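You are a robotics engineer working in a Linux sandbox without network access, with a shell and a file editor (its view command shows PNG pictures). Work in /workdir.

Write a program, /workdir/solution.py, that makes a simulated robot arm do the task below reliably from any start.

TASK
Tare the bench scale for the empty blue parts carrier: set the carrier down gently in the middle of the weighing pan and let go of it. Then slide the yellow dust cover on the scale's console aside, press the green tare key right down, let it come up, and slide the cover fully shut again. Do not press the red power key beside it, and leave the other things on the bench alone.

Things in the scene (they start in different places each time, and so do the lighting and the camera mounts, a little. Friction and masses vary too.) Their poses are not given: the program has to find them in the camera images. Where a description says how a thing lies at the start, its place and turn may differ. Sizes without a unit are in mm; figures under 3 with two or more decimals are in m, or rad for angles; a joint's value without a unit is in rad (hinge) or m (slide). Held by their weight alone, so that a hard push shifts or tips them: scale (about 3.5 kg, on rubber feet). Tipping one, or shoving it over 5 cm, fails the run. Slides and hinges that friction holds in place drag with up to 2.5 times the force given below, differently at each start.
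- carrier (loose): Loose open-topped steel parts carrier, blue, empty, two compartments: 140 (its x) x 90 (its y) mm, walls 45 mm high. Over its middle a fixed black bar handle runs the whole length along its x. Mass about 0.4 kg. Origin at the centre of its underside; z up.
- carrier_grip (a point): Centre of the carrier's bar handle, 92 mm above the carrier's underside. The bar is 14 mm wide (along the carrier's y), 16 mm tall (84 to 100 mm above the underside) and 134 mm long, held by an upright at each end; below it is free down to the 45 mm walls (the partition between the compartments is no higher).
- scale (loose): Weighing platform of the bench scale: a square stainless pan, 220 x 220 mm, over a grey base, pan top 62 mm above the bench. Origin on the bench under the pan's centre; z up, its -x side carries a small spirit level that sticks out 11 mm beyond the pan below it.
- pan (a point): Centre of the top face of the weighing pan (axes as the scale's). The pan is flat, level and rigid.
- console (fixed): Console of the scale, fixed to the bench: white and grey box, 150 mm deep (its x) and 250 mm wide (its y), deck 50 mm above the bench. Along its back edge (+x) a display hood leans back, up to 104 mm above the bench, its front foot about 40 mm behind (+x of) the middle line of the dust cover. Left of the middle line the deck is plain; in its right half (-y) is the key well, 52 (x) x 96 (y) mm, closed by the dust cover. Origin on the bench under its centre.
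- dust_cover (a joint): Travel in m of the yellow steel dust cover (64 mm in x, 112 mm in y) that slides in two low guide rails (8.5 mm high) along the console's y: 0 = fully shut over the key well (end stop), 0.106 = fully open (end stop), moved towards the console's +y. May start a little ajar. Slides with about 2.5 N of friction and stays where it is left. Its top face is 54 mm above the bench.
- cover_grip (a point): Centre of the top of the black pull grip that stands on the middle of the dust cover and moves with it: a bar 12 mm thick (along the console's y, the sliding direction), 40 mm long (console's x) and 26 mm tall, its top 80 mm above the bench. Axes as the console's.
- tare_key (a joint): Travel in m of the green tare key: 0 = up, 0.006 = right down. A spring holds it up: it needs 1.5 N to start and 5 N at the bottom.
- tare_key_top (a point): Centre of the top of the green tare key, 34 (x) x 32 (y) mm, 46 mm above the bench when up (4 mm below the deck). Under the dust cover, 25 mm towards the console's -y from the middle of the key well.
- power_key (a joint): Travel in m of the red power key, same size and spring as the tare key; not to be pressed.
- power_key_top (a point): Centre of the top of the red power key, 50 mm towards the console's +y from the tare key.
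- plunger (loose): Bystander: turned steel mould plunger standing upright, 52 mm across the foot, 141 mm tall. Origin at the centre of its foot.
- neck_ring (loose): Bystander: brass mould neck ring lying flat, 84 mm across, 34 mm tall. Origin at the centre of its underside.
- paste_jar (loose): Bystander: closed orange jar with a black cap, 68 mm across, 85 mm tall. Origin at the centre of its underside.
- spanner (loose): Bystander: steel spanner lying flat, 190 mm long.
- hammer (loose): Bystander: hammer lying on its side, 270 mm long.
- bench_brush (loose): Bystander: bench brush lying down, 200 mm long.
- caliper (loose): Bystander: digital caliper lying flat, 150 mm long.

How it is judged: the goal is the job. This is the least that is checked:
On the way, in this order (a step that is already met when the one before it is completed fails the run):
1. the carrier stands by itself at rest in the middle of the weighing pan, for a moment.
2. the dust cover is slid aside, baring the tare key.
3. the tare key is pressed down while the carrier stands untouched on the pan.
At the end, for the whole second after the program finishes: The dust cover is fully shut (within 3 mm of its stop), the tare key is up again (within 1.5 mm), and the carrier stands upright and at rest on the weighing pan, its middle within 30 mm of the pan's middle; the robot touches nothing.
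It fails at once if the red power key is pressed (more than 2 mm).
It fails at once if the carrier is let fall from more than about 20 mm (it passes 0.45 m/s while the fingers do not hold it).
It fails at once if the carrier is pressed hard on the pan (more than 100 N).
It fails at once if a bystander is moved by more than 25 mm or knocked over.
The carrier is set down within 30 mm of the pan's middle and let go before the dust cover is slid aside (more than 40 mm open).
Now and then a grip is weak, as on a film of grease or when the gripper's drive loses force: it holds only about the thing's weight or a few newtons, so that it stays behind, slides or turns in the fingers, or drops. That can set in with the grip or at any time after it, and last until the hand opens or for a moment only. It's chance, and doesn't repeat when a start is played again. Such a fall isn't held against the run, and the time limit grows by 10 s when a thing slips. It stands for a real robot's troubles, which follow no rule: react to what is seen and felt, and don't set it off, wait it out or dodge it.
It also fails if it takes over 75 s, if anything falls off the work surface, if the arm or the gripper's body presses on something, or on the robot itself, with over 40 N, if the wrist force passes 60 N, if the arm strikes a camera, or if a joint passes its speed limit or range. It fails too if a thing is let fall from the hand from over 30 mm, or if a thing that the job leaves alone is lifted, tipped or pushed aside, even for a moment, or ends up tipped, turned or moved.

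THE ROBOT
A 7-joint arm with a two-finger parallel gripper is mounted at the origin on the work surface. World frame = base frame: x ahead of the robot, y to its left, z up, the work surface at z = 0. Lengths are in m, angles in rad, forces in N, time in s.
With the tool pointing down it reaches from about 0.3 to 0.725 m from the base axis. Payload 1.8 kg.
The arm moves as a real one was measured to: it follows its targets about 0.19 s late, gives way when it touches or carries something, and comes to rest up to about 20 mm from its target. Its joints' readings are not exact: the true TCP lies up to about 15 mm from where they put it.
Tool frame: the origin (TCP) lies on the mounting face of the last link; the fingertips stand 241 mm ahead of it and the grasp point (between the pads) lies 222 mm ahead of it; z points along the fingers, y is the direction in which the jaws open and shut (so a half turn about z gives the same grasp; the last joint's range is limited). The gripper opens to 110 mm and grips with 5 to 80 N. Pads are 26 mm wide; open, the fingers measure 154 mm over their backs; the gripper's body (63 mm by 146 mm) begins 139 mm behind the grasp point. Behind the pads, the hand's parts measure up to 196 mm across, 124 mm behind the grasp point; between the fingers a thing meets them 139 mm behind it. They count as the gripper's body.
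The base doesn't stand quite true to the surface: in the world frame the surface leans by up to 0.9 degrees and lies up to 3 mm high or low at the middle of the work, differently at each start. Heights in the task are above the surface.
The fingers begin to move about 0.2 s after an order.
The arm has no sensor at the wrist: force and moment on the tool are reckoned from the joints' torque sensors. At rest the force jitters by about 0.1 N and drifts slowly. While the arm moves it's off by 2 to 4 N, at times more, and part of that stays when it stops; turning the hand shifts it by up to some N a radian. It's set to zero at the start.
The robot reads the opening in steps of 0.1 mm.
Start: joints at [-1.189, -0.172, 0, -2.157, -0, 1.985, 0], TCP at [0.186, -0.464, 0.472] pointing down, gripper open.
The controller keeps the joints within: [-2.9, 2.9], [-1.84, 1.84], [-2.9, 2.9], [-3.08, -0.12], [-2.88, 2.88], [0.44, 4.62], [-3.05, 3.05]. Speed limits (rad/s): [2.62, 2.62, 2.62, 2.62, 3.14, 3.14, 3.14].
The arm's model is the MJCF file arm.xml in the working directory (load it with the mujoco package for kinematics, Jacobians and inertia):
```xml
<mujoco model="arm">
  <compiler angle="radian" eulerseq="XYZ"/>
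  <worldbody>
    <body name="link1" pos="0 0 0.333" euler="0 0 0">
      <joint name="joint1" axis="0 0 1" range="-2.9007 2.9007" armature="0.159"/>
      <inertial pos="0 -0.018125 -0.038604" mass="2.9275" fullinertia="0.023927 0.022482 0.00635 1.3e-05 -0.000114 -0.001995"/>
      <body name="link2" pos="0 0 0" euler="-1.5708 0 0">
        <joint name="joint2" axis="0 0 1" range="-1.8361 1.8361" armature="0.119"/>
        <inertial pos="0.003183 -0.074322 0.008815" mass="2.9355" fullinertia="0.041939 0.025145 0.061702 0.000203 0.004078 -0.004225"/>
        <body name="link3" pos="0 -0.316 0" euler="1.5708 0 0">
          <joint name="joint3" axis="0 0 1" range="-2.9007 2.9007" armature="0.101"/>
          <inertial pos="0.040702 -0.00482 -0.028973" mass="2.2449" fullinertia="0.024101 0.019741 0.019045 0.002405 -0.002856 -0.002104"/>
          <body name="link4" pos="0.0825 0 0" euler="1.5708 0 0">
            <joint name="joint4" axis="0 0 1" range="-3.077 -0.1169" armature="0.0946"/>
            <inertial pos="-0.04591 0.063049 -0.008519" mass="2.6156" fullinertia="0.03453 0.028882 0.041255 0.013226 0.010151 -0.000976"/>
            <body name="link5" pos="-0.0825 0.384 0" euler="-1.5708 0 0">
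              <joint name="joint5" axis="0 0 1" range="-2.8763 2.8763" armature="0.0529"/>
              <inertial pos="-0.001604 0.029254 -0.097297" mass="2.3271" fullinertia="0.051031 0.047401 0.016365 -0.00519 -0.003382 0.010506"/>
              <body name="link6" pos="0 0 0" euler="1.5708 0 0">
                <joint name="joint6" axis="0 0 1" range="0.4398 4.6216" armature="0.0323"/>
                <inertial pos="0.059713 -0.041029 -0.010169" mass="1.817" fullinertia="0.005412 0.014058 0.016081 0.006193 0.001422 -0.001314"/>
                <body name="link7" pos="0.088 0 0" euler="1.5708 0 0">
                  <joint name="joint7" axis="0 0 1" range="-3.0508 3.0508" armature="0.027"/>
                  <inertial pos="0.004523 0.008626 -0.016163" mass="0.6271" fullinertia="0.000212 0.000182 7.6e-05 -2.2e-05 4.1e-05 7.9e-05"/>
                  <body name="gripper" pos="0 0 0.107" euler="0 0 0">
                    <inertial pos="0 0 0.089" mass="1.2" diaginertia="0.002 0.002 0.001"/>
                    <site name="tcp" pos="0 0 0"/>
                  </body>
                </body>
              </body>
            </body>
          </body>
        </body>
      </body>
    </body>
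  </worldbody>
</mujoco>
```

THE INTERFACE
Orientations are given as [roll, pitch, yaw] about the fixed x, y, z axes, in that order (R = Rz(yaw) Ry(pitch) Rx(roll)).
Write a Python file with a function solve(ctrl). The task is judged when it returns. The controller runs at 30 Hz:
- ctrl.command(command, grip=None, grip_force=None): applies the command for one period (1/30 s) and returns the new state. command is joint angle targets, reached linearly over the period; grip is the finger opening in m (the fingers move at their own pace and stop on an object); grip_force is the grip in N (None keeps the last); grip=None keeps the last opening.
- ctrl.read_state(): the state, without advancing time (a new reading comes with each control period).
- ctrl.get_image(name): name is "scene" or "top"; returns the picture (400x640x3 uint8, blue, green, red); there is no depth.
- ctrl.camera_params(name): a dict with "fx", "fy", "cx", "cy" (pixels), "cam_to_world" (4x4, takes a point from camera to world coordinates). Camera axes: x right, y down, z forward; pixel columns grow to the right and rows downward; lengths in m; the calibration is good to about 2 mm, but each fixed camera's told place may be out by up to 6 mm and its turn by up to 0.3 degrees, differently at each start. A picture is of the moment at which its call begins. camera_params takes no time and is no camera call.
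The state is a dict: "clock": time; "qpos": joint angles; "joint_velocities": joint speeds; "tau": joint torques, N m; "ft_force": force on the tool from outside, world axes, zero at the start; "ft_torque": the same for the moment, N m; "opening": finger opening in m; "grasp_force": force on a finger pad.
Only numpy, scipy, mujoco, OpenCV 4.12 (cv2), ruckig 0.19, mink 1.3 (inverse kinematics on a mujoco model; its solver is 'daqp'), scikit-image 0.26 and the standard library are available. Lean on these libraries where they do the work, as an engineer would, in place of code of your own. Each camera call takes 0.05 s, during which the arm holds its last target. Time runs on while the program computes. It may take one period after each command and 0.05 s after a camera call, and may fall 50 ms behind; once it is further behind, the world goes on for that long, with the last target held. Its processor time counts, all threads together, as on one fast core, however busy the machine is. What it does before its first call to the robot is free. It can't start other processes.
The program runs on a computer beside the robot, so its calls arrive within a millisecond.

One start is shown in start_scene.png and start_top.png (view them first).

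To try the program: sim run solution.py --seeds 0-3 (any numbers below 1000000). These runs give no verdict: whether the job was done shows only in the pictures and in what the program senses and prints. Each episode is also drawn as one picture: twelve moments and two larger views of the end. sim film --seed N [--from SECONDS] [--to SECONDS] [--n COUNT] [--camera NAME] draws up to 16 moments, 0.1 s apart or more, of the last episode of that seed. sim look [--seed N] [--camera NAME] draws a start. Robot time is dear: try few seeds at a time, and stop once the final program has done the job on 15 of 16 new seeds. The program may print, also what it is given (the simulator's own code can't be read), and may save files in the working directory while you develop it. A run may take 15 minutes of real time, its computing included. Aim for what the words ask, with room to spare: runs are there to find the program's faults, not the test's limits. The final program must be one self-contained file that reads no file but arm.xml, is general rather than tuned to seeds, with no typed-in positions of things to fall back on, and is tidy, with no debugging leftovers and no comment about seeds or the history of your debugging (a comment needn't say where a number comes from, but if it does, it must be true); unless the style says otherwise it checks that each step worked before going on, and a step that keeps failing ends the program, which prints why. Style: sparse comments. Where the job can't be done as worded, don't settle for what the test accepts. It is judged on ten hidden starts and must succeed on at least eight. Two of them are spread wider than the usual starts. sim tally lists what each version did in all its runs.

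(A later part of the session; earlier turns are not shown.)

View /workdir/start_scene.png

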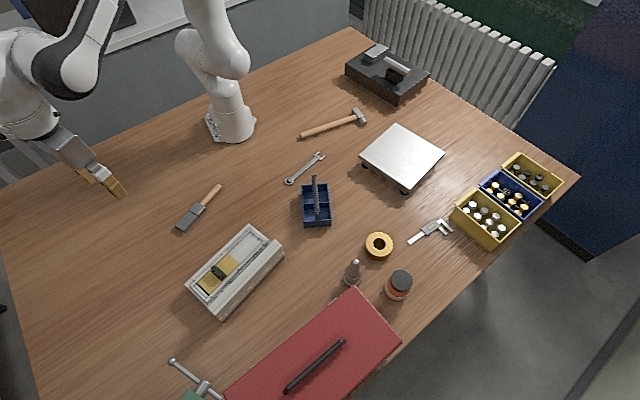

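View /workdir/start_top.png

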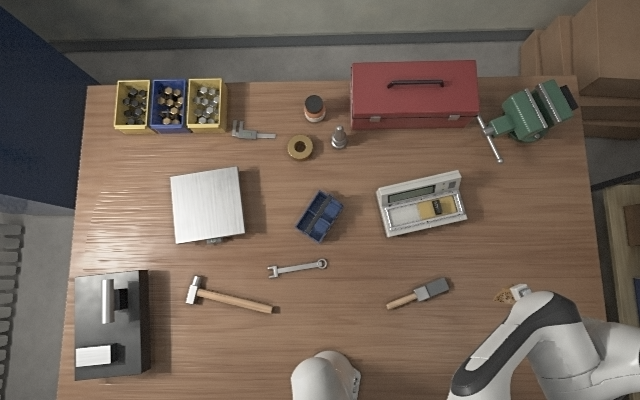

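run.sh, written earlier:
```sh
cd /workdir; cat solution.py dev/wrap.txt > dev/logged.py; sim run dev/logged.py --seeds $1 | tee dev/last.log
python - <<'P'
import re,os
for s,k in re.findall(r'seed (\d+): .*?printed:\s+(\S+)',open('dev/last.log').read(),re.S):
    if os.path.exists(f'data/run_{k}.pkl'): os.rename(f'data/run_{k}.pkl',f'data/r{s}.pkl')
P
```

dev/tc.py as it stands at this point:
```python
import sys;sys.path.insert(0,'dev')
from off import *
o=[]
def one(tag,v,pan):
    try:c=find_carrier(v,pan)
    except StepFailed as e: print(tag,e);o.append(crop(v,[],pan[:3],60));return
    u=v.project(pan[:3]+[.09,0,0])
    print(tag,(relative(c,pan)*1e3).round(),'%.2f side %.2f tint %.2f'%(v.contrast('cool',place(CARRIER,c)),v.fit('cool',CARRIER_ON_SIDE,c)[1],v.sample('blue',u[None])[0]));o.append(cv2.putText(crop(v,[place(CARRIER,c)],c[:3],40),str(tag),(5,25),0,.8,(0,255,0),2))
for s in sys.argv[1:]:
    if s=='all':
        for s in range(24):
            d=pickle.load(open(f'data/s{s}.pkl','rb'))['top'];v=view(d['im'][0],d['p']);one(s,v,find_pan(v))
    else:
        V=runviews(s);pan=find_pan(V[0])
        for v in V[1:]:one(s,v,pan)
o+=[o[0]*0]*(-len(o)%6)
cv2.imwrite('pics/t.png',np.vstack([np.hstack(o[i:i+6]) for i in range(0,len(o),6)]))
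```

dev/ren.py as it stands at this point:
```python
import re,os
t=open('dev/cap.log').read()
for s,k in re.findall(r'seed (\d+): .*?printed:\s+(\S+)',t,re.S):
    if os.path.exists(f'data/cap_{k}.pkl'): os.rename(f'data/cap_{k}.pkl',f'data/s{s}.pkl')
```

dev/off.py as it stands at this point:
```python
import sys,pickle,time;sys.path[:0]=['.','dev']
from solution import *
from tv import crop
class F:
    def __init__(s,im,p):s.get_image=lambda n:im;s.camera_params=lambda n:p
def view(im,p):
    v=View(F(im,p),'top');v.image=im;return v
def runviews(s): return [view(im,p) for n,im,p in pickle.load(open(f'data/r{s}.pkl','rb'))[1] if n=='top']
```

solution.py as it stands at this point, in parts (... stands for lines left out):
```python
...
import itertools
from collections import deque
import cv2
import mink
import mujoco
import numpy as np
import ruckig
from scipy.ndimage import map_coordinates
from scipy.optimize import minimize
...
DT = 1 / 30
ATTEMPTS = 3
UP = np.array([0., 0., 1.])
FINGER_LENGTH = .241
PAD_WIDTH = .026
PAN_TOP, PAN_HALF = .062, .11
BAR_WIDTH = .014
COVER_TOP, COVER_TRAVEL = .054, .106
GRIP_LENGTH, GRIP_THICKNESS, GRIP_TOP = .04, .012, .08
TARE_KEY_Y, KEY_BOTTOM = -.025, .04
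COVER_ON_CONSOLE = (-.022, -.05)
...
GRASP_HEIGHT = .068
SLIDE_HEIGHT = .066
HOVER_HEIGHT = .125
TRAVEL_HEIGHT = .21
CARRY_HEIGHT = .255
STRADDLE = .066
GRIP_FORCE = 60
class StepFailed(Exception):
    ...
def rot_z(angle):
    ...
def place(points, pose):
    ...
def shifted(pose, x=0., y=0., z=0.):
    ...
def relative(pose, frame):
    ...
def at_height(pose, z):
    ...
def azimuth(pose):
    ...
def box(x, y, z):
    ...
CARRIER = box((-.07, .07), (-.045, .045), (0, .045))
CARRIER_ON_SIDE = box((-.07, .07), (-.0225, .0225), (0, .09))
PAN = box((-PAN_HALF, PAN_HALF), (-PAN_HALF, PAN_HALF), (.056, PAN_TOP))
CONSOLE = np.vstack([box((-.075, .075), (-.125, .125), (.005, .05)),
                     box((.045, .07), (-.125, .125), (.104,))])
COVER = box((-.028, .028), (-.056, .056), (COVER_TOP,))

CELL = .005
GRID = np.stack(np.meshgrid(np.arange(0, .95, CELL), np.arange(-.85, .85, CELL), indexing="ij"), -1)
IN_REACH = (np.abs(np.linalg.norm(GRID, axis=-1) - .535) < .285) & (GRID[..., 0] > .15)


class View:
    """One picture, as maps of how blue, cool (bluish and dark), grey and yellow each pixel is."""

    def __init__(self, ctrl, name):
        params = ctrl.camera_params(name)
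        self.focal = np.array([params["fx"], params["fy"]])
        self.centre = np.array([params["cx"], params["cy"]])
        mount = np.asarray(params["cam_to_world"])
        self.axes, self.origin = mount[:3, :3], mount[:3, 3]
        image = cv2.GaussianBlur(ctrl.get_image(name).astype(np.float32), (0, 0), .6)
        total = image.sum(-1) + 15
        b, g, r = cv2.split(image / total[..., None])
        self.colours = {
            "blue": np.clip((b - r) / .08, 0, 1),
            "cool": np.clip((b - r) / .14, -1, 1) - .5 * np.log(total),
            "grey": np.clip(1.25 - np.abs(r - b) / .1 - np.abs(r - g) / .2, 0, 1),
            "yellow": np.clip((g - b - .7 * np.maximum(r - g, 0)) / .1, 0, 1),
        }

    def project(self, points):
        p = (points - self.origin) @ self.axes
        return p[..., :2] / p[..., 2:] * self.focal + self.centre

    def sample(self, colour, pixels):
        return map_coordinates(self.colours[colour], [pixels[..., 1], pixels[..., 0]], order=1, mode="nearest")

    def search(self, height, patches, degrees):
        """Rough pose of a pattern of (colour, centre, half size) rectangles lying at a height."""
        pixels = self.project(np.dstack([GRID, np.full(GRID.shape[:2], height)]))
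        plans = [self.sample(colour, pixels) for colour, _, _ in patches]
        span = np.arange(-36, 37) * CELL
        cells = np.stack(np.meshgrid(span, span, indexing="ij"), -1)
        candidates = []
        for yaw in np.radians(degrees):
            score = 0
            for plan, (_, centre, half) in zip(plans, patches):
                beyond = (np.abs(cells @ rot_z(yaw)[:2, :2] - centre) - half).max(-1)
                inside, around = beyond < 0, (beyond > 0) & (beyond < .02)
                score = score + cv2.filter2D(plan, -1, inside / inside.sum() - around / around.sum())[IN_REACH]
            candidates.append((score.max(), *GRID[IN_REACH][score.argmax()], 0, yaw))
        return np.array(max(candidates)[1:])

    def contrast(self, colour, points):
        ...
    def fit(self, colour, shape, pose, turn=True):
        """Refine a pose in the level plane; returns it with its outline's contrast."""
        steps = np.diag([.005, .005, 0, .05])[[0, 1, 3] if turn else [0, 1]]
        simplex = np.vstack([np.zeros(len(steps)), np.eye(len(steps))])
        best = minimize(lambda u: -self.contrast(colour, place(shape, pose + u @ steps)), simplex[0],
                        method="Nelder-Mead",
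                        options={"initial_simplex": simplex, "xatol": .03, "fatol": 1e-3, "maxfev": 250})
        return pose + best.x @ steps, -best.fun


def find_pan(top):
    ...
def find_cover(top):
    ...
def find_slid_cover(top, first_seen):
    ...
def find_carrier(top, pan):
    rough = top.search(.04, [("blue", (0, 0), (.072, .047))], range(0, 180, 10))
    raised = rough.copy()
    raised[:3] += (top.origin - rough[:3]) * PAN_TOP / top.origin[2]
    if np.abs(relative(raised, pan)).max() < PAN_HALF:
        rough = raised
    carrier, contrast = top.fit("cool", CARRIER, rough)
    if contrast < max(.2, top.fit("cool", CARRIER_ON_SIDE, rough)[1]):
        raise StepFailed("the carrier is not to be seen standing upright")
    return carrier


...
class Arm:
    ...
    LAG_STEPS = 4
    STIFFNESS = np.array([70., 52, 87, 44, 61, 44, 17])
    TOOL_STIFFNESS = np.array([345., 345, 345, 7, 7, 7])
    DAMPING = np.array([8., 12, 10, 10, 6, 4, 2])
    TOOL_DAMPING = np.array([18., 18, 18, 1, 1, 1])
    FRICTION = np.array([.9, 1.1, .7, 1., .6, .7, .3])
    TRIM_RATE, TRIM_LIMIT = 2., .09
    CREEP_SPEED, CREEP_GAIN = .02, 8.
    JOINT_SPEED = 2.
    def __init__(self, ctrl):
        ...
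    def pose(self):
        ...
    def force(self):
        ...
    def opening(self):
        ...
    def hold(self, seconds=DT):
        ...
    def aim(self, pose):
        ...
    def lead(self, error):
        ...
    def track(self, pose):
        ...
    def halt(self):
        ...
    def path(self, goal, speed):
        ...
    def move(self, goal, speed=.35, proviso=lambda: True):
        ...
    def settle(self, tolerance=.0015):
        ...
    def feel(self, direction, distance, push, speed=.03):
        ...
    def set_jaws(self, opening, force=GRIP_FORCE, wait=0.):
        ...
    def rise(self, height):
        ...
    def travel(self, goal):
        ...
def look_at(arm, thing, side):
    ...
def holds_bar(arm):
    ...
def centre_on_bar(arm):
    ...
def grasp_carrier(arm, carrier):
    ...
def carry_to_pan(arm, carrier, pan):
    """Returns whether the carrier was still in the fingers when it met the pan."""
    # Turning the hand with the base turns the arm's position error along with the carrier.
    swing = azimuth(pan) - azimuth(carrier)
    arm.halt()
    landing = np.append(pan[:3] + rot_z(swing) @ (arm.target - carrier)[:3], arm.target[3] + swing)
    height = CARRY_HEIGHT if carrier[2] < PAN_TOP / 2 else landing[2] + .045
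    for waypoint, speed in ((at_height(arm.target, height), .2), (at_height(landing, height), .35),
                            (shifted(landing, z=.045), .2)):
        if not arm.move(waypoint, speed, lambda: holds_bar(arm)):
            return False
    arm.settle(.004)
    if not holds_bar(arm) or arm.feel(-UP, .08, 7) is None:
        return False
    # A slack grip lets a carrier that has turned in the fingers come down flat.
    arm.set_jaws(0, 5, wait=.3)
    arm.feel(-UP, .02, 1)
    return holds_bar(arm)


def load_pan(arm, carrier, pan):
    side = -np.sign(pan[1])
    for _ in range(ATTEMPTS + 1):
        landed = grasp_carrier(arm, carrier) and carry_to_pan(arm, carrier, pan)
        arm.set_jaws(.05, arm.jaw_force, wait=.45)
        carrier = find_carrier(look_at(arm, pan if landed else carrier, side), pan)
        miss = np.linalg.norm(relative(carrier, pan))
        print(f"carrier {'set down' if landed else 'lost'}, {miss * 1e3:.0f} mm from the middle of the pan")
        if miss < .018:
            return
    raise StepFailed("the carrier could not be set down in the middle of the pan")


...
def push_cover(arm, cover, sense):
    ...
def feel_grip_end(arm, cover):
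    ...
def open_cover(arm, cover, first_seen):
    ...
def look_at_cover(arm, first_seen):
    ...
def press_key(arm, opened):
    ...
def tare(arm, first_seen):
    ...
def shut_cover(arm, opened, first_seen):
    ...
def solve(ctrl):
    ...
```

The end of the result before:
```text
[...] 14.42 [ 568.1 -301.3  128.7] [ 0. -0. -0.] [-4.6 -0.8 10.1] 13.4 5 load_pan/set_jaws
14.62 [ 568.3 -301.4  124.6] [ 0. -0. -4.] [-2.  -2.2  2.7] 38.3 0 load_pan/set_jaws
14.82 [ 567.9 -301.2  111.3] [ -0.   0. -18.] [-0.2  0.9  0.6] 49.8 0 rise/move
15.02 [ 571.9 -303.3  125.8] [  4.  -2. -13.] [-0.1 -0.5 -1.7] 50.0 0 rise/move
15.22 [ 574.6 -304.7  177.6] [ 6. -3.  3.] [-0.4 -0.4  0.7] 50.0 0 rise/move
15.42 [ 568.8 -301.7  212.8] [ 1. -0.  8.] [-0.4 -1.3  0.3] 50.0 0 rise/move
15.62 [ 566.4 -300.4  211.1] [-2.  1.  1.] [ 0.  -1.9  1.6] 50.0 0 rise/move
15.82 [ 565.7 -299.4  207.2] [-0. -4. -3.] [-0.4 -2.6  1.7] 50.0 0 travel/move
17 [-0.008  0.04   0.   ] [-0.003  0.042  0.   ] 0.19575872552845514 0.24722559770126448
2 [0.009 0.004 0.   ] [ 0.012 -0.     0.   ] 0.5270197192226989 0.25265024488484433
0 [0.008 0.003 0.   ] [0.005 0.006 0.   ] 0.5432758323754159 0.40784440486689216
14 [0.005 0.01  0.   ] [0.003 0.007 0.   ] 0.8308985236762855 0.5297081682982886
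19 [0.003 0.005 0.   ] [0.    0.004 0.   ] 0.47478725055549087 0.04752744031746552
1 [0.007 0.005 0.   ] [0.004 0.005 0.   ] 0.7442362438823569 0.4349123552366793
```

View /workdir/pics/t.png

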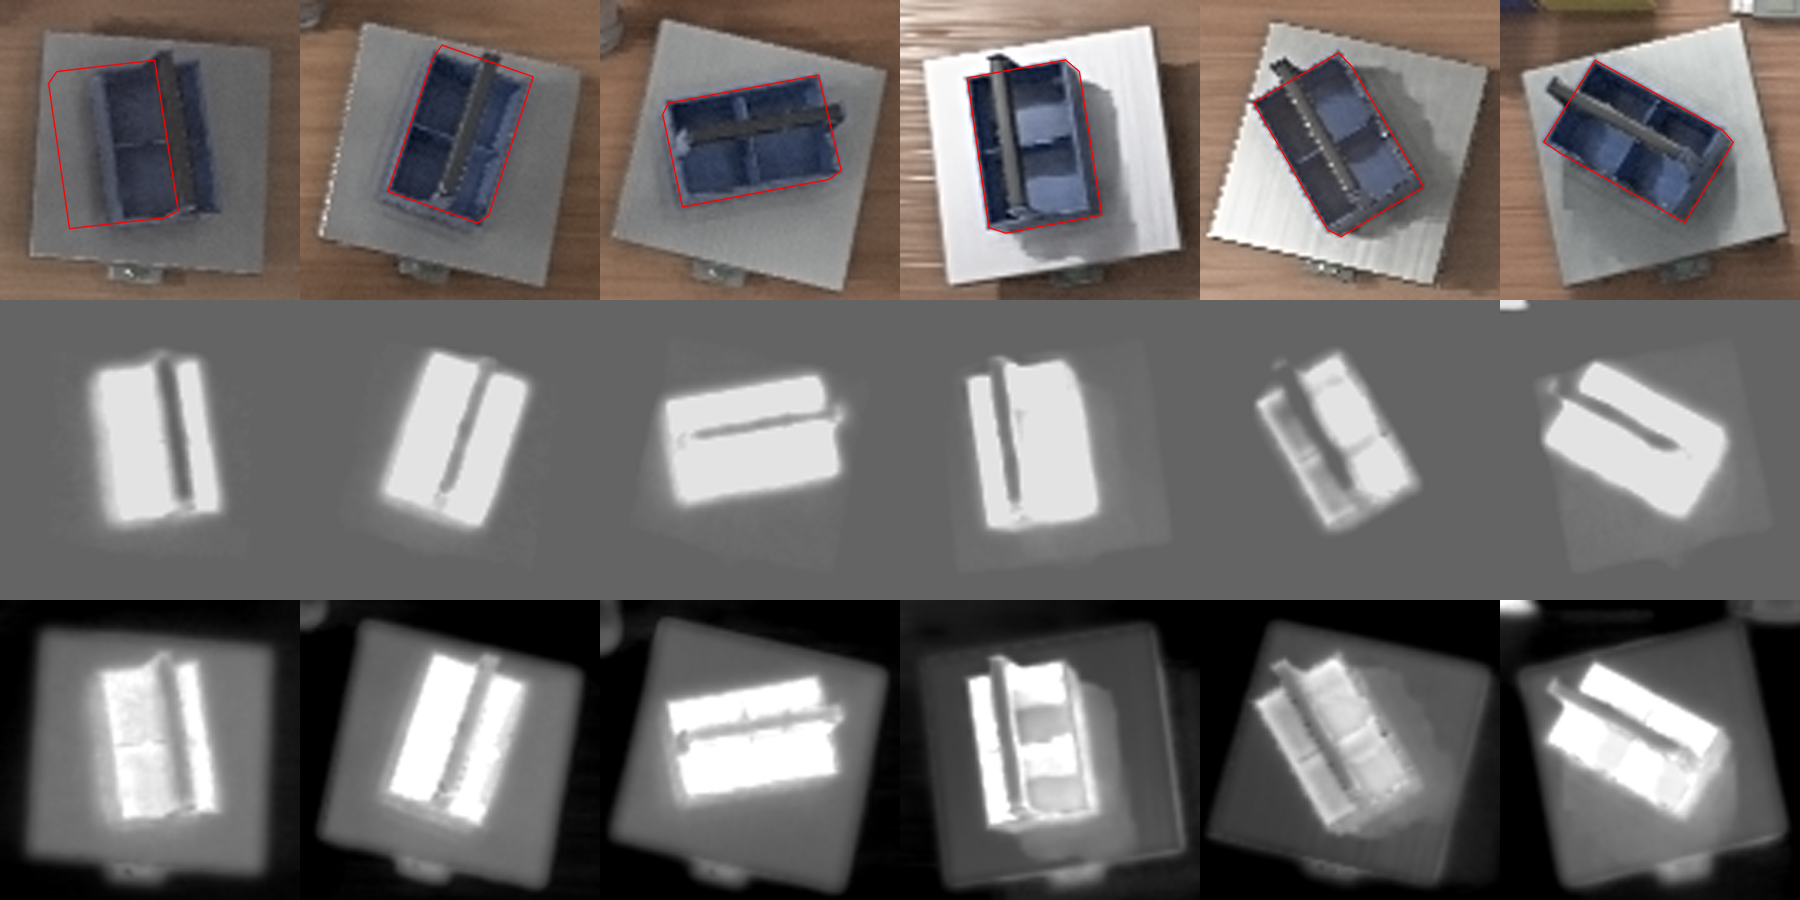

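```bash
cd /workdir; python - <<'E'
s=open('solution.py').read()
def rep(a,b):
    global s
    assert s.count(a)==1,a
    s=s.replace(a,b)
rep('np.clip((b - r) / .08, 0, 1),','cv2.morphologyEx(np.clip((b - r) / .08, 0, 1), cv2.MORPH_CLOSE, HANDLE_GAP),')
rep('CELL = .005\n','HANDLE_GAP = cv2.getStructuringElement(cv2.MORPH_ELLIPSE, (11, 11))\n\nCELL = .005\n')
rep('''    if not holds_bar(arm) or arm.feel(-UP, .08, 7) is None:
''','''    touchdown = arm.feel(-UP, .08, 7) if holds_bar(arm) else None
    if touchdown is None:
''')
rep('''    arm.feel(-UP, .02, 1)
''','''    if arm.pose[2] < touchdown[2] - .002:
        arm.halt()
        arm.feel(-UP, .02, 4)
''')
open('solution.py','w').write(s)
E
sed -i "s/side %.2f tint %.2f'%(/side %.2f | %.2f %.2f'%(/; s/v.sample('blue',u\[None\])\[0\])/v.fit('blue',CARRIER,c)[1],v.fit('blue',CARRIER_ON_SIDE,c)[1])/; s/V\[1:\]:one/(V[1:] if s=='6a' else V[1:2]):one/" dev/tc.py; python dev/tc.py all 6a 0 1 2 12 14 16 17 18 19
```

```text
0 [ 13. 262. -62.] 0.94 side 0.62 | 0.68 0.43
1 [-154. -216.  -62.] 0.95 side 0.52 | 0.68 0.39
2 [ -9. 215. -62.] 0.95 side 0.19 | 0.59 0.32
3 [-159. -333.  -62.] 0.84 side 0.18 | 0.76 0.44
4 [ -2. 417. -62.] 0.89 side 0.58 | 0.65 0.42
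5 [ 195. -339.  -62.] 0.94 side 0.64 | 0.73 0.45
6 [-32. 318. -62.] 0.63 side 0.36 | 0.26 0.25
7 [ 202. -408.  -62.] 0.85 side 0.55 | 0.72 0.40
8 [  2. 217. -62.] 0.90 side 0.55 | 0.68 0.40
9 [  42. -392.  -62.] 0.90 side 0.25 | 0.62 0.36
10 [-54. 281. -62.] 0.73 side 0.41 | 0.50 0.38
11 [-69. 345. -62.] 0.93 side 0.59 | 0.69 0.39
12 [ 254. -384.  -62.] 0.81 side 0.53 | 0.49 0.39
13 [ 168. -340.  -62.] 0.70 side 0.51 | 0.45 0.39
14 [  76. -316.  -62.] 0.93 side 0.58 | 0.64 0.38
15 [-71. 270. -62.] 0.64 side 0.43 | 0.28 0.28
16 [  74. -350.  -62.] 1.01 side 0.13 | 0.68 0.35
17 [-99. 215. -62.] 0.68 side 0.33 | 0.46 0.35
18 [ 137. -319.  -62.] 0.87 side 0.63 | 0.48 0.43
19 [ -29. -223.  -62.] 0.64 side 0.30 | 0.39 0.22
20 [  78. -241.  -62.] 0.80 side 0.55 | 0.68 0.43
21 [ 23. 233. -62.] 0.74 side 0.51 | 0.44 0.35
22 [ -45. -296.  -62.] 0.93 side 0.20 | 0.67 0.24
23 [-135.  376.  -62.] 0.93 side 0.53 | 0.71 0.38
6a [0. 2. 0.] 0.45 side 0.03 | 0.45 0.25
6a [-65.  24.   0.] 0.44 side 0.32 | 0.41 0.28
6a [3. 2. 0.] 0.37 side 0.28 | 0.45 0.30
6a [2. 6. 0.] 0.41 side 0.31 | 0.45 0.30
0 [5. 6. 0.] 0.54 side 0.41 | 0.49 0.17
1 [4. 5. 0.] 0.74 side 0.43 | 0.52 0.07
2 [12. -0.  0.] 0.53 side 0.25 | 0.47 0.26
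12 [3. 3. 0.] 0.77 side 0.05 | 0.53 0.28
14 [3. 7. 0.] 0.83 side 0.53 | 0.59 0.33
16 [-2.  2.  0.] 0.82 side 0.53 | 0.58 0.32
17 [3. 7. 0.] 0.37 side 0.11 | 0.43 0.21
18 [ 2.  2. -0.] 0.73 side 0.53 | 0.49 0.24
19 [0. 4. 0.] 0.47 side 0.05 | 0.45 0.24
```

```bash
cd /workdir; sed -i 's|np.clip((b - r) / .08, 0, 1), cv2|np.clip((b - r + .025) / .1, 0, 1), cv2|' solution.py; cat > dev/stress.py <<'E'
import sys;sys.path.insert(0,'dev')
from off import *
from multiprocessing import Pool
P={'warm':lambda i:i*[.92,1,1.06],'cold':lambda i:i*[1.07,1,.93],'dark':lambda i:i*.55,'bright':lambda i:i*1.35,'haze':lambda i:i*.9+[22,27,32],'green':lambda i:i*[.97,1.05,.97]}
def go(s):
    if isinstance(s,int):d=pickle.load(open(f'data/s{s}.pkl','rb'))['top'];a=b=d['im'][0];p=d['p']
    else:I=pickle.load(open(f'data/r{s}.pkl','rb'))[1];a,b,p=I[0][1],I[1][1],I[0][2]
    def al(f):
        g=lambda i:view(np.clip(f(i.astype(float)),0,255).astype('u1'),p)
        v=g(a);pan=find_pan(v);return np.array([pan,find_cover(v),find_carrier(g(b),pan)])
    r=al(lambda i:i);o=[]
    for n,f in P.items():
        try:
            e=al(f)-r;e[2,3]=np.sin(e[2,3])
            if np.abs(e[:,:3]).max()>.004 or np.abs(e[:,3]).max()>.03:o.append((n,(e*1e3).round().tolist()))
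        except StepFailed as x:o.append((n,str(x)))
    return s,o
for s,o in Pool(4).map(go,list(range(24))+'6a 0 1 2 12 14 16 17 18 19'.split()):
    if o:print(s,o)
E
OMP_NUM_THREADS=1 python dev/stress.py
```

```text
1 [('cold', 'the weighing pan is not to be seen')]
2 [('warm', [[-4.0, 1.0, 0.0, -8.0], [0.0, -0.0, 0.0, -2.0], [0.0, 0.0, 0.0, -2.0]])]
3 [('cold', [[30.0, -615.0, 0.0, -211.0], [-0.0, 0.0, 0.0, -0.0], [1.0, 1.0, 0.0, 4.0]])]
4 [('warm', [[-5.0, 1.0, 0.0, 2.0], [0.0, 0.0, 0.0, 1.0], [-1.0, 0.0, 0.0, -3.0]]), ('cold', 'the weighing pan is not to be seen')]
5 [('cold', [[46.0, -567.0, 0.0, -123.0], [-0.0, 1.0, 0.0, 0.0], [1.0, -0.0, 0.0, -1.0]])]
7 [('cold', 'the weighing pan is not to be seen')]
8 [('cold', 'the weighing pan is not to be seen')]
9 [('cold', 'the weighing pan is not to be seen')]
10 [('warm', [[-5.0, 2.0, 0.0, 7.0], [-0.0, 1.0, 0.0, 2.0], [-0.0, 0.0, 0.0, 7.0]]), ('cold', 'the weighing pan is not to be seen')]
13 [('cold', 'the weighing pan is not to be seen')]
14 [('cold', [[-7.0, -611.0, 0.0, -69.0], [-0.0, 0.0, 0.0, -4.0], [1.0, 0.0, 0.0, -2.0]])]
15 [('warm', [[-5.0, 1.0, 0.0, -1.0], [-0.0, -0.0, 0.0, -1.0], [1.0, -0.0, 0.0, 1.0]]), ('cold', 'the weighing pan is not to be seen')]
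16 [('cold', [[-382.0, 418.0, 0.0, 172.0], [-0.0, -0.0, 0.0, -5.0], [1.0, -0.0, 0.0, -3.0]])]
18 [('cold', [[-22.0, -584.0, 0.0, 233.0], [-0.0, 1.0, 0.0, -8.0], [0.0, -0.0, 0.0, -4.0]])]
19 [('cold', 'the weighing pan is not to be seen')]
20 [('cold', 'the weighing pan is not to be seen')]
21 [('warm', [[-5.0, 1.0, 0.0, 4.0], [0.0, -0.0, 0.0, 3.0], [1.0, 0.0, 0.0, 0.0]])]
22 [('cold', 'the weighing pan is not to be seen')]
23 [('cold', [[-27.0, 616.0, 0.0, 56.0], [0.0, 0.0, 0.0, -0.0], [0.0, 0.0, 0.0, -4.0]])]
6a [('cold', [[1.0, -0.0, 0.0, 0.0], [0.0, 0.0, 0.0, 20.0], [29.0, -56.0, 0.0, -816.0]])]
0 [('cold', [[1.0, -0.0, 0.0, -1.0], [0.0, 0.0, 0.0, 2.0], [7.0, -67.0, 0.0, 909.0]])]
1 [('cold', 'the weighing pan is not to be seen')]
2 [('warm', [[-4.0, 1.0, 0.0, -8.0], [0.0, -0.0, 0.0, -2.0], [-10.0, 3.0, 0.0, 9.0]]), ('cold', [[0.0, -0.0, 0.0, -1.0], [0.0, 0.0, 0.0, 9.0], [29.0, -36.0, 0.0, -994.0]]), ('dark', [[0.0, 0.0, 0.0, -0.0], [-0.0, 0.0, 0.0, 0.0], [-9.0, 3.0, 0.0, 14.0]])]
12 [('cold', [[1.0, -1.0, 0.0, 1.0], [-0.0, 0.0, 0.0, -0.0], [39.0, 40.0, 0.0, 993.0]])]
14 [('cold', 'the carrier is not to be seen standing upright')]
16 [('cold', 'the carrier is not to be seen standing upright')]
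17 [('cold', [[1.0, -0.0, 0.0, 3.0], [0.0, 0.0, 0.0, 2.0], [53.0, 29.0, 0.0, 992.0]])]
18 [('cold', [[-22.0, -584.0, 0.0, 233.0], [-0.0, 1.0, 0.0, -8.0], [30.0, -68.0, -62.0, 978.0]])]
19 [('cold', 'the weighing pan is not to be seen')]
```

```bash
cd /workdir; python - <<'E'
s=open('solution.py').read()
a='''        b, g, r = cv2.split(image / total[..., None])
'''
assert a in s
s=s.replace(a,'''        shares = image / total[..., None]
        b, g, r = cv2.split(shares - self.colour_cast(shares))
''')
s=s.replace('''    def sample(self''','''    def colour_cast(self, shares):
        """The lighting's tint, as shown by the nearly grey things on the bench."""
        pixels = self.project(np.dstack([GRID, np.zeros(GRID.shape[:2])])).astype(np.float32)
        bench = cv2.remap(shares, pixels, None, cv2.INTER_NEAREST, borderValue=(1, 0, 0))[IN_REACH]
        grey = np.median(bench[np.ptp(bench, axis=1) < .08], axis=0)
        return grey - grey.mean()

    def sample(self''')
open('solution.py','w').write(s)
E
OMP_NUM_THREADS=1 python dev/stress.py; bash dev/run.sh 100-103
```

```text
3 [('cold', 'the weighing pan is not to be seen')]
5 [('cold', 'the weighing pan is not to be seen')]
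7 [('cold', 'the weighing pan is not to be seen')]
8 [('cold', 'the weighing pan is not to be seen')]
9 [('cold', [[-294.0, 361.0, 0.0, -25.0], [0.0, -0.0, 0.0, -3.0], [0.0, 1.0, 0.0, 12.0]])]
13 [('cold', 'the weighing pan is not to be seen')]
14 [('cold', 'the weighing pan is not to be seen')]
15 [('cold', 'the weighing pan is not to be seen')]
17 [('cold', 'the weighing pan is not to be seen')]
18 [('cold', [[-309.0, 376.0, 0.0, 322.0], [-0.0, 0.0, 0.0, -5.0], [0.0, -0.0, 0.0, -2.0]])]
19 [('cold', 'the weighing pan is not to be seen')]
20 [('cold', 'the weighing pan is not to be seen')]
23 [('cold', 'the weighing pan is not to be seen')]
6a [('cold', [[0.0, -0.0, 0.0, -1.0], [0.0, -0.0, 0.0, 4.0], [8.0, -11.0, 0.0, 6.0]]), ('haze', 'the carrier is not to be seen standing upright')]
0 [('cold', [[0.0, -0.0, 0.0, -1.0], [-0.0, -0.0, 0.0, 1.0], [-27.0, -47.0, 0.0, 381.0]]), ('dark', 'the carrier is not to be seen standing upright'), ('bright', 'the carrier is not to be seen standing upright'), ('haze', [[0.0, -0.0, 0.0, -0.0], [0.0, 0.0, 0.0, 0.0], [-36.0, 22.0, 0.0, 1000.0]])]
1 [('warm', [[-0.0, 0.0, 0.0, 1.0], [0.0, -0.0, 0.0, -1.0], [-9.0, -15.0, 0.0, -5.0]]), ('cold', 'the carrier is not to be seen standing upright'), ('dark', [[-0.0, 0.0, 0.0, 1.0], [0.0, 0.0, 0.0, 0.0], [-9.0, -15.0, 0.0, -4.0]]), ('haze', [[0.0, 0.0, 0.0, 1.0], [-0.0, -0.0, 0.0, 1.0], [-10.0, -16.0, 0.0, -5.0]]), ('green', [[0.0, 0.0, 0.0, 1.0], [0.0, -0.0, 0.0, 1.0], [-9.0, -15.0, 0.0, -4.0]])]
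2 [('haze', [[0.0, 0.0, 0.0, -1.0], [-0.0, 0.0, 0.0, -1.0], [-28.0, 36.0, 0.0, 994.0]])]
12 [('cold', [[0.0, 0.0, 0.0, 0.0], [0.0, 0.0, 0.0, -1.0], [4.0, 13.0, 0.0, 1.0]])]
14 [('warm', 'the carrier is not to be seen standing upright'), ('cold', 'the weighing pan is not to be seen'), ('bright', [[0.0, 0.0, 0.0, -1.0], [-0.0, 1.0, 0.0, 1.0], [-18.0, -31.0, 0.0, -1000.0]]), ('haze', [[-0.0, 0.0, 0.0, 1.0], [-0.0, -0.0, 0.0, 1.0], [-18.0, -31.0, 0.0, -1000.0]])]
17 [('cold', 'the weighing pan is not to be seen'), ('dark', [[0.0, -0.0, 0.0, 0.0], [-0.0, -0.0, 0.0, 0.0], [53.0, 30.0, 0.0, 993.0]])]
18 [('cold', [[-309.0, 376.0, 0.0, 322.0], [-0.0, 0.0, 0.0, -5.0], [-11.0, 62.0, -62.0, 999.0]])]
19 [('cold', 'the weighing pan is not to be seen')]
seed 100: ran (44.53 s, 0.91 s of it while the program computed)
  peaks (forces smoothed over 0.04 s; joint_speed as a share of its limit): {'wrist_N': 15.35, 'joint_speed': 0.37}
  printed:
    0.33964
    carrier set down, 8 mm from the middle of the pan
    cover open, felt [ 16. 106.   4.] mm from where it was first seen
    tare key pressed to 40.0 mm above the bench
    cover slid back 112.0 mm, seen -8.7 mm from where it began
    scale tared
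seed 101: ran (46.85 s, 1.27 s of it while the program computed)
  peaks (forces smoothed over 0.04 s; joint_speed as a share of its limit): {'wrist_N': 6.78, 'joint_speed': 0.38}
  printed:
    0.30022
    carrier set down, 35 mm from the middle of the pan
    carrier lost, 35 mm from the middle of the pan
    carrier lost, 35 mm from the middle of the pan
    carrier lost, 35 mm from the middle of the pan
    stopped: the carrier could not be set down in the middle of the pan
seed 102: ran (43.53 s, 0.91 s of it while the program computed)
  peaks (forces smoothed over 0.04 s; joint_speed as a share of its limit): {'wrist_N': 17.18, 'joint_speed': 0.38}
  printed:
    0.31170
    carrier set down, 13 mm from the middle of the pan
    cover open, felt [ 6. 95.  5.] mm from where it was first seen
    tare key pressed to 39.8 mm above the bench
    cover slid back 111.0 mm, seen -7.9 mm from where it began
    scale tared
seed 103: ran (72.08 s, 1.16 s of it while the program computed)
  peaks (forces smoothed over 0.04 s; joint_speed as a share of its limit): {'wrist_N': 17.74, 'joint_speed': 0.41}
  printed:
    0.31480
    carrier set down, 27 mm from the middle of the pan
    carrier set down, 19 mm from the middle of the pan
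    carrier set down, 2 mm from the middle of the pan
    cover open, felt [ 4. 82.  1.] mm from where it was first seen
    tare key pressed to 39.8 mm above the bench
    cover slid back 111.6 mm, seen -2.0 mm from where it began
    scale tared
seed 100 drawn, picture: /workdir/pics/film_39_100.png
seed 101 drawn, picture: /workdir/pics/film_39_101.png
seed 102 drawn, picture: /workdir/pics/film_39_102.png
seed 103 drawn, picture: /workdir/pics/film_39_103.png
4 run
```

```bash
cd /workdir; for s in 101 103; do cp data/r$s.pkl data/r${s}a.pkl; done; python - <<'E'
import sys;sys.path.insert(0,'dev')
from off import *
a=[];b=[];c=[]
for s in(101,103,102,0,1,14):
    V=runviews(s);pan=find_pan(V[0]);v=V[1]
    im=cv2.GaussianBlur(v.image.astype('f4'),(0,0),.6);sh=im/(im.sum(-1,keepdims=True)+15)
    u=v.project(shifted(pan,-.095,.095)[:3]).astype(int);w=v.project(shifted(pan,-.14,.095)[:3]).astype(int)
    print(s,v.colour_cast(sh),sh[u[1],u[0]],sh[w[1],w[0]])
    r=v.search(.04, [("blue", (0, 0), (.072, .047))], range(0, 180, 10));r[:3]+=(v.origin-r[:3])*PAN_TOP/v.origin[2]
    f,k=v.fit('cool',CARRIER,r);print(s,relative(r,pan),relative(f,pan),k,v.fit('cool',CARRIER_ON_SIDE,r)[1])
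    a.append(crop(v,[place(CARRIER,f)],pan[:3],45))
    for l,n,o in((b,'blue',0),(c,'cool',3)):
        v.image=np.repeat(np.clip((v.colours[n]+o)*127+100,0,255).astype('u1')[...,None],3,2);l.append(crop(v,[place(CARRIER,r)],pan[:3],45))
cv2.imwrite('pics/t.png',np.vstack([np.hstack(x) for x in(a,b,c)]))
E
```

View /workdir/pics/t.png

```text
101 [-0.007  0.     0.006] [0.325 0.327 0.328] [0.268 0.312 0.386]
101 [ 0.028 -0.022  0.   ] [ 0.014 -0.032  0.   ] 0.35516746328426524 0.16525502012959453
103 [-0.007  0.002  0.006] [0.32  0.328 0.329] [0.255 0.31  0.395]
103 [0.012 0.017 0.   ] [0.012 0.024 0.   ] 0.47294325980588214 0.3591808076374774
102 [-0.005 -0.001  0.006] [0.323 0.322 0.324] [0.249 0.308 0.399]
102 [-0.002  0.013  0.   ] [-0.004  0.013  0.   ] 0.4769471098513338 0.3665572142823663
0 [-0.004  0.     0.004] [0.32  0.322 0.32 ] [0.25  0.309 0.397]
0 [ 0.025 -0.026  0.   ] [ 0.042 -0.004  0.   ] 0.26009699121001184 0.1817341166345637
1 [-0.005  0.002  0.003] [0.323 0.325 0.319] [0.254 0.304 0.389]
1 [0.019 0.017 0.   ] [0.017 0.018 0.   ] 0.5103049850085242 0.4273624495340689
14 [-0.003 -0.001  0.004] [0.328 0.324 0.325] [0.264 0.311 0.385]
14 [0.046 0.022 0.   ] [0.026 0.034 0.   ] 0.34133154223392337 0.22786205369002654
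```

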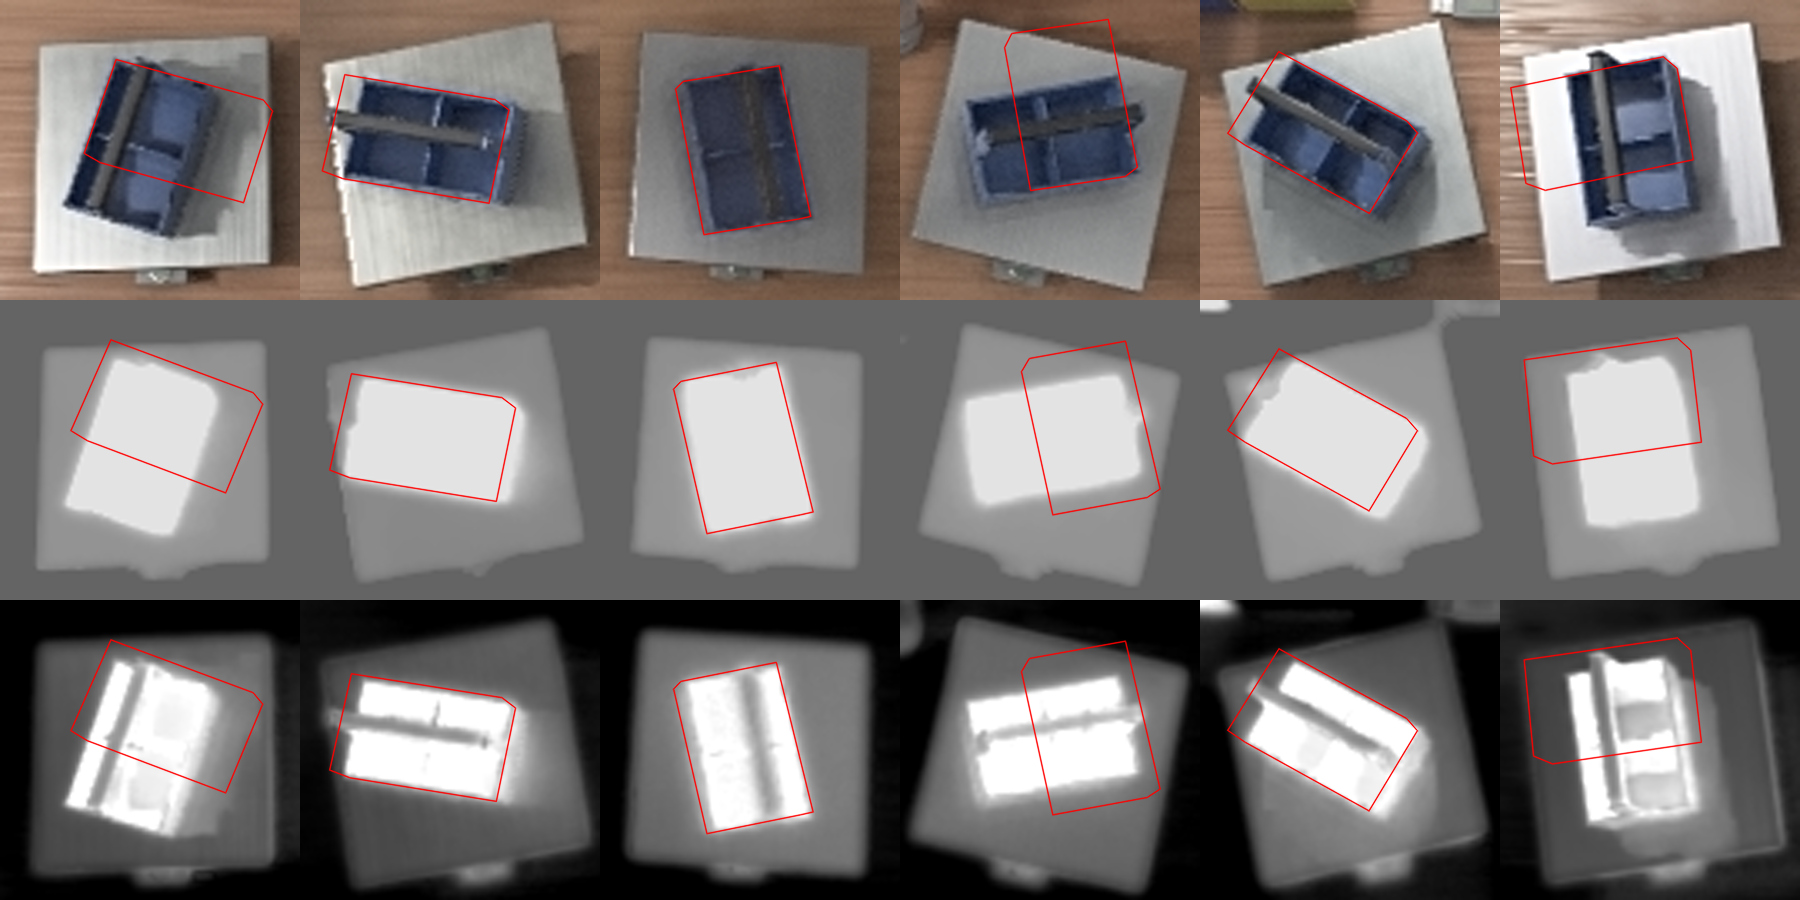

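```bash
cd /workdir; python - <<'E'
s=open('solution.py').read()
def rep(a,b):
    global s
    assert s.count(a)==1,a
    s=s.replace(a,b)
rep('(b - r + .025) / .1','(b - r + .005) / .1')
rep('''        grey = np.median(bench[np.ptp(bench, axis=1) < .08], axis=0)
''','''        grey = np.median(bench[np.abs(np.diff(bench)).max(1) < .035], axis=0)
''')
rep('def search(self, height, patches, degrees):','def search(self, height, patches, degrees, surround=1.):')
rep('''                score = score + cv2.filter2D(plan, -1, inside / inside.sum() - around / around.sum())[IN_REACH]
''','''                template = inside / inside.sum() - surround * around / around.sum()
                score = score + cv2.filter2D(plan, -1, template)[IN_REACH]
''')
rep('top.search(.04, [("blue", (0, 0), (.072, .047))], range(0, 180, 10))','top.search(.03, [("blue", (0, 0), (.074, .049))], range(0, 180, 8), surround=.5)')
rep('''        simplex = np.vstack''','''        nearby = [shifted(pose, x, y) for x, y in itertools.product(np.linspace(-.009, .009, 7), repeat=2)]
        pose = max(nearby, key=lambda start: self.contrast(colour, place(shape, start)))
        simplex = np.vstack''')
open('solution.py','w').write(s)
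E
sed -i "s/17 18 19'/17 18 19 100 101 102 103'/" dev/stress.py; OMP_NUM_THREADS=1 python dev/stress.py; python dev/tc.py all | cut -c1-50; python dev/tc.py 6a 0 1 2 12 14 16 17 18 19 100 101 102 103
```

View /workdir/pics/t.png

```text
13 [('cold', [[-262.0, 433.0, 0.0, 225.0], [-0.0, -0.0, 0.0, -1.0], [-0.0, -0.0, 0.0, 2.0]])]
0 [ 13. 262. -62.] 0.93 side 0.61 | 0.65 0.41
1 [-154. -216.  -62.] 0.94 side 0.52 | 0.65 0.37
2 [ -9. 215. -62.] 0.95 side 0.19 | 0.56 0.30
3 [-159. -333.  -62.] 0.83 side 0.61 | 0.73 0.43
4 [ -2. 418. -62.] 0.88 side 0.57 | 0.64 0.40
5 [ 195. -339.  -62.] 0.94 side 0.64 | 0.69 0.44
6 [-31. 318. -62.] 0.63 side 0.36 | 0.26 0.13
7 [ 202. -408.  -62.] 0.83 side 0.54 | 0.69 0.39
8 [  2. 217. -62.] 0.89 side 0.55 | 0.66 0.38
9 [  43. -392.  -62.] 0.89 side 0.21 | 0.63 0.35
10 [-54. 281. -62.] 0.73 side 0.41 | 0.49 0.35
11 [-69. 345. -62.] 0.93 side 0.59 | 0.67 0.38
12 [ 254. -384.  -62.] 0.81 side 0.53 | 0.48 0.37
13 [ 168. -339.  -62.] 0.70 side 0.51 | 0.44 0.38
14 [  76. -317.  -62.] 0.92 side 0.57 | 0.63 0.34
15 [-72. 270. -62.] 0.64 side 0.43 | 0.27 0.27
16 [  74. -350.  -62.] 1.00 side 0.47 | 0.66 0.34
17 [-99. 215. -62.] 0.68 side 0.33 | 0.46 0.33
18 [ 138. -319.  -62.] 0.87 side 0.63 | 0.45 0.41
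19 [ -29. -223.  -62.] 0.64 side 0.24 | 0.42 0.19
20 [  78. -241.  -62.] 0.80 side 0.55 | 0.66 0.42
21 [ 23. 233. -62.] 0.74 side 0.51 | 0.45 0.35
22 [ -45. -296.  -62.] 0.92 side 0.64 | 0.63 0.41
23 [-135.  376.  -62.] 0.92 side 0.53 | 0.69 0.36
6a [0. 2. 0.] 0.45 side 0.03 | 0.37 0.20
6a [-65.  23.   0.] 0.44 side 0.32 | 0.36 0.26
6a [3. 1. 0.] 0.37 side 0.28 | 0.37 0.25
6a [2. 6. 0.] 0.41 side 0.31 | 0.36 0.24
0 [5. 5. 0.] 0.53 side 0.39 | 0.44 0.26
1 [5. 5. 0.] 0.73 side 0.43 | 0.47 0.24
2 [4. 1. 0.] 0.53 side 0.25 | 0.43 0.25
12 [3. 3. 0.] 0.76 side 0.06 | 0.48 0.23
14 [3. 7. 0.] 0.82 side 0.52 | 0.52 0.29
16 [-2.  2.  0.] 0.81 side 0.53 | 0.52 0.28
17 [3. 7. 0.] 0.37 side 0.28 | 0.36 0.24
18 [ 2.  2. -0.] 0.73 side 0.52 | 0.45 0.26
19 [0. 4. 0.] 0.47 side 0.29 | 0.36 0.20
100 [6. 4. 0.] 0.42 side 0.22 | 0.41 0.21
101 [-1. -1.  0.] 0.78 side 0.61 | 0.49 0.33
102 [-3. 13.  0.] 0.48 side 0.37 | 0.40 0.28
103 [5. 6. 0.] 0.66 side 0.37 | 0.50 0.23
```

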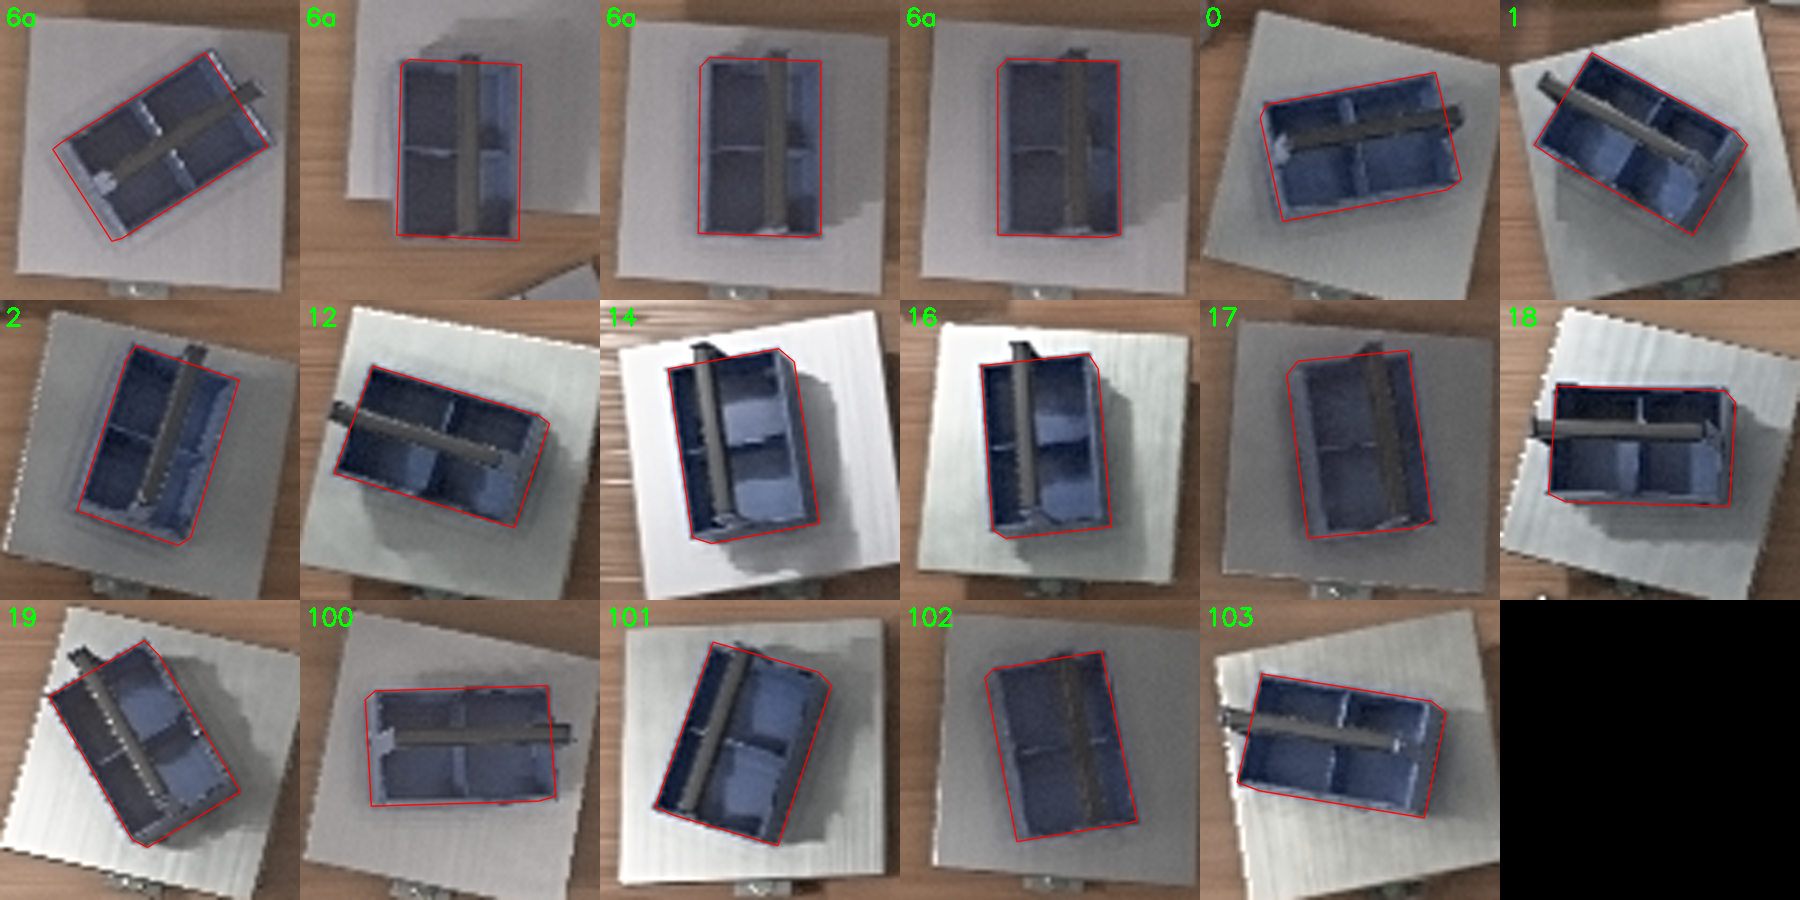

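```bash
cd /workdir; sed -i 's/if miss < .018:/if miss < .02:/' solution.py; bash dev/run.sh 104-109 | grep -v drawn
```

```text
seed 104: ran (56.86 s, 1.19 s of it while the program computed)
  peaks (forces smoothed over 0.04 s; joint_speed as a share of its limit): {'wrist_N': 18.15, 'joint_speed': 0.5}
  printed:
    0.34456
    carrier lost, 336 mm from the middle of the pan
    carrier set down, 14 mm from the middle of the pan
    cover open, felt [ 17. 101.   4.] mm from where it was first seen
    tare key pressed to 39.7 mm above the bench
    cover slid back 112.2 mm, seen -5.5 mm from where it began
    scale tared
seed 105: ran (45.21 s, 1.02 s of it while the program computed)
  peaks (forces smoothed over 0.04 s; joint_speed as a share of its limit): {'wrist_N': 19.31, 'joint_speed': 0.43}
  printed:
    0.31680
    carrier set down, 10 mm from the middle of the pan
    cover open, felt [ 3. 96.  7.] mm from where it was first seen
    tare key pressed to 40.0 mm above the bench
    cover slid back 111.8 mm, seen -3.4 mm from where it began
    scale tared
seed 106: ran (45.51 s, 1.02 s of it while the program computed)
  peaks (forces smoothed over 0.04 s; joint_speed as a share of its limit): {'wrist_N': 18.26, 'joint_speed': 0.5}
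  printed:
    0.29842
    carrier set down, 4 mm from the middle of the pan
    cover open, felt [  6. 100.   3.] mm from where it was first seen
    tare key pressed to 39.8 mm above the bench
    cover slid back 112.7 mm, seen -0.1 mm from where it began
    scale tared
seed 107: ran (43.88 s, 1.03 s of it while the program computed)
  peaks (forces smoothed over 0.04 s; joint_speed as a share of its limit): {'wrist_N': 18.87, 'joint_speed': 0.39}
  printed:
    0.31180
    carrier set down, 7 mm from the middle of the pan
    cover open, felt [ 13. 106.   3.] mm from where it was first seen
    tare key pressed to 40.0 mm above the bench
    cover slid back 112.6 mm, seen -10.0 mm from where it began
    scale tared
seed 108: ran (43.26 s, 1.04 s of it while the program computed)
  peaks (forces smoothed over 0.04 s; joint_speed as a share of its limit): {'wrist_N': 16.14, 'joint_speed': 0.41}
  printed:
    0.31469
    carrier set down, 8 mm from the middle of the pan
    cover open, felt [ 10. 101.   6.] mm from where it was first seen
    tare key pressed to 39.8 mm above the bench
    cover slid back 112.1 mm, seen -7.7 mm from where it began
    scale tared
seed 109: ran (44.28 s, 1.0 s of it while the program computed)
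  peaks (forces smoothed over 0.04 s; joint_speed as a share of its limit): {'wrist_N': 18.56, 'joint_speed': 0.44}
  printed:
    0.31035
    carrier set down, 14 mm from the middle of the pan
    cover open, felt [  5. 110.  14.] mm from where it was first seen
    tare key pressed to 39.1 mm above the bench
    cover slid back 112.0 mm, seen -0.4 mm from where it began
    scale tared
6 run
```

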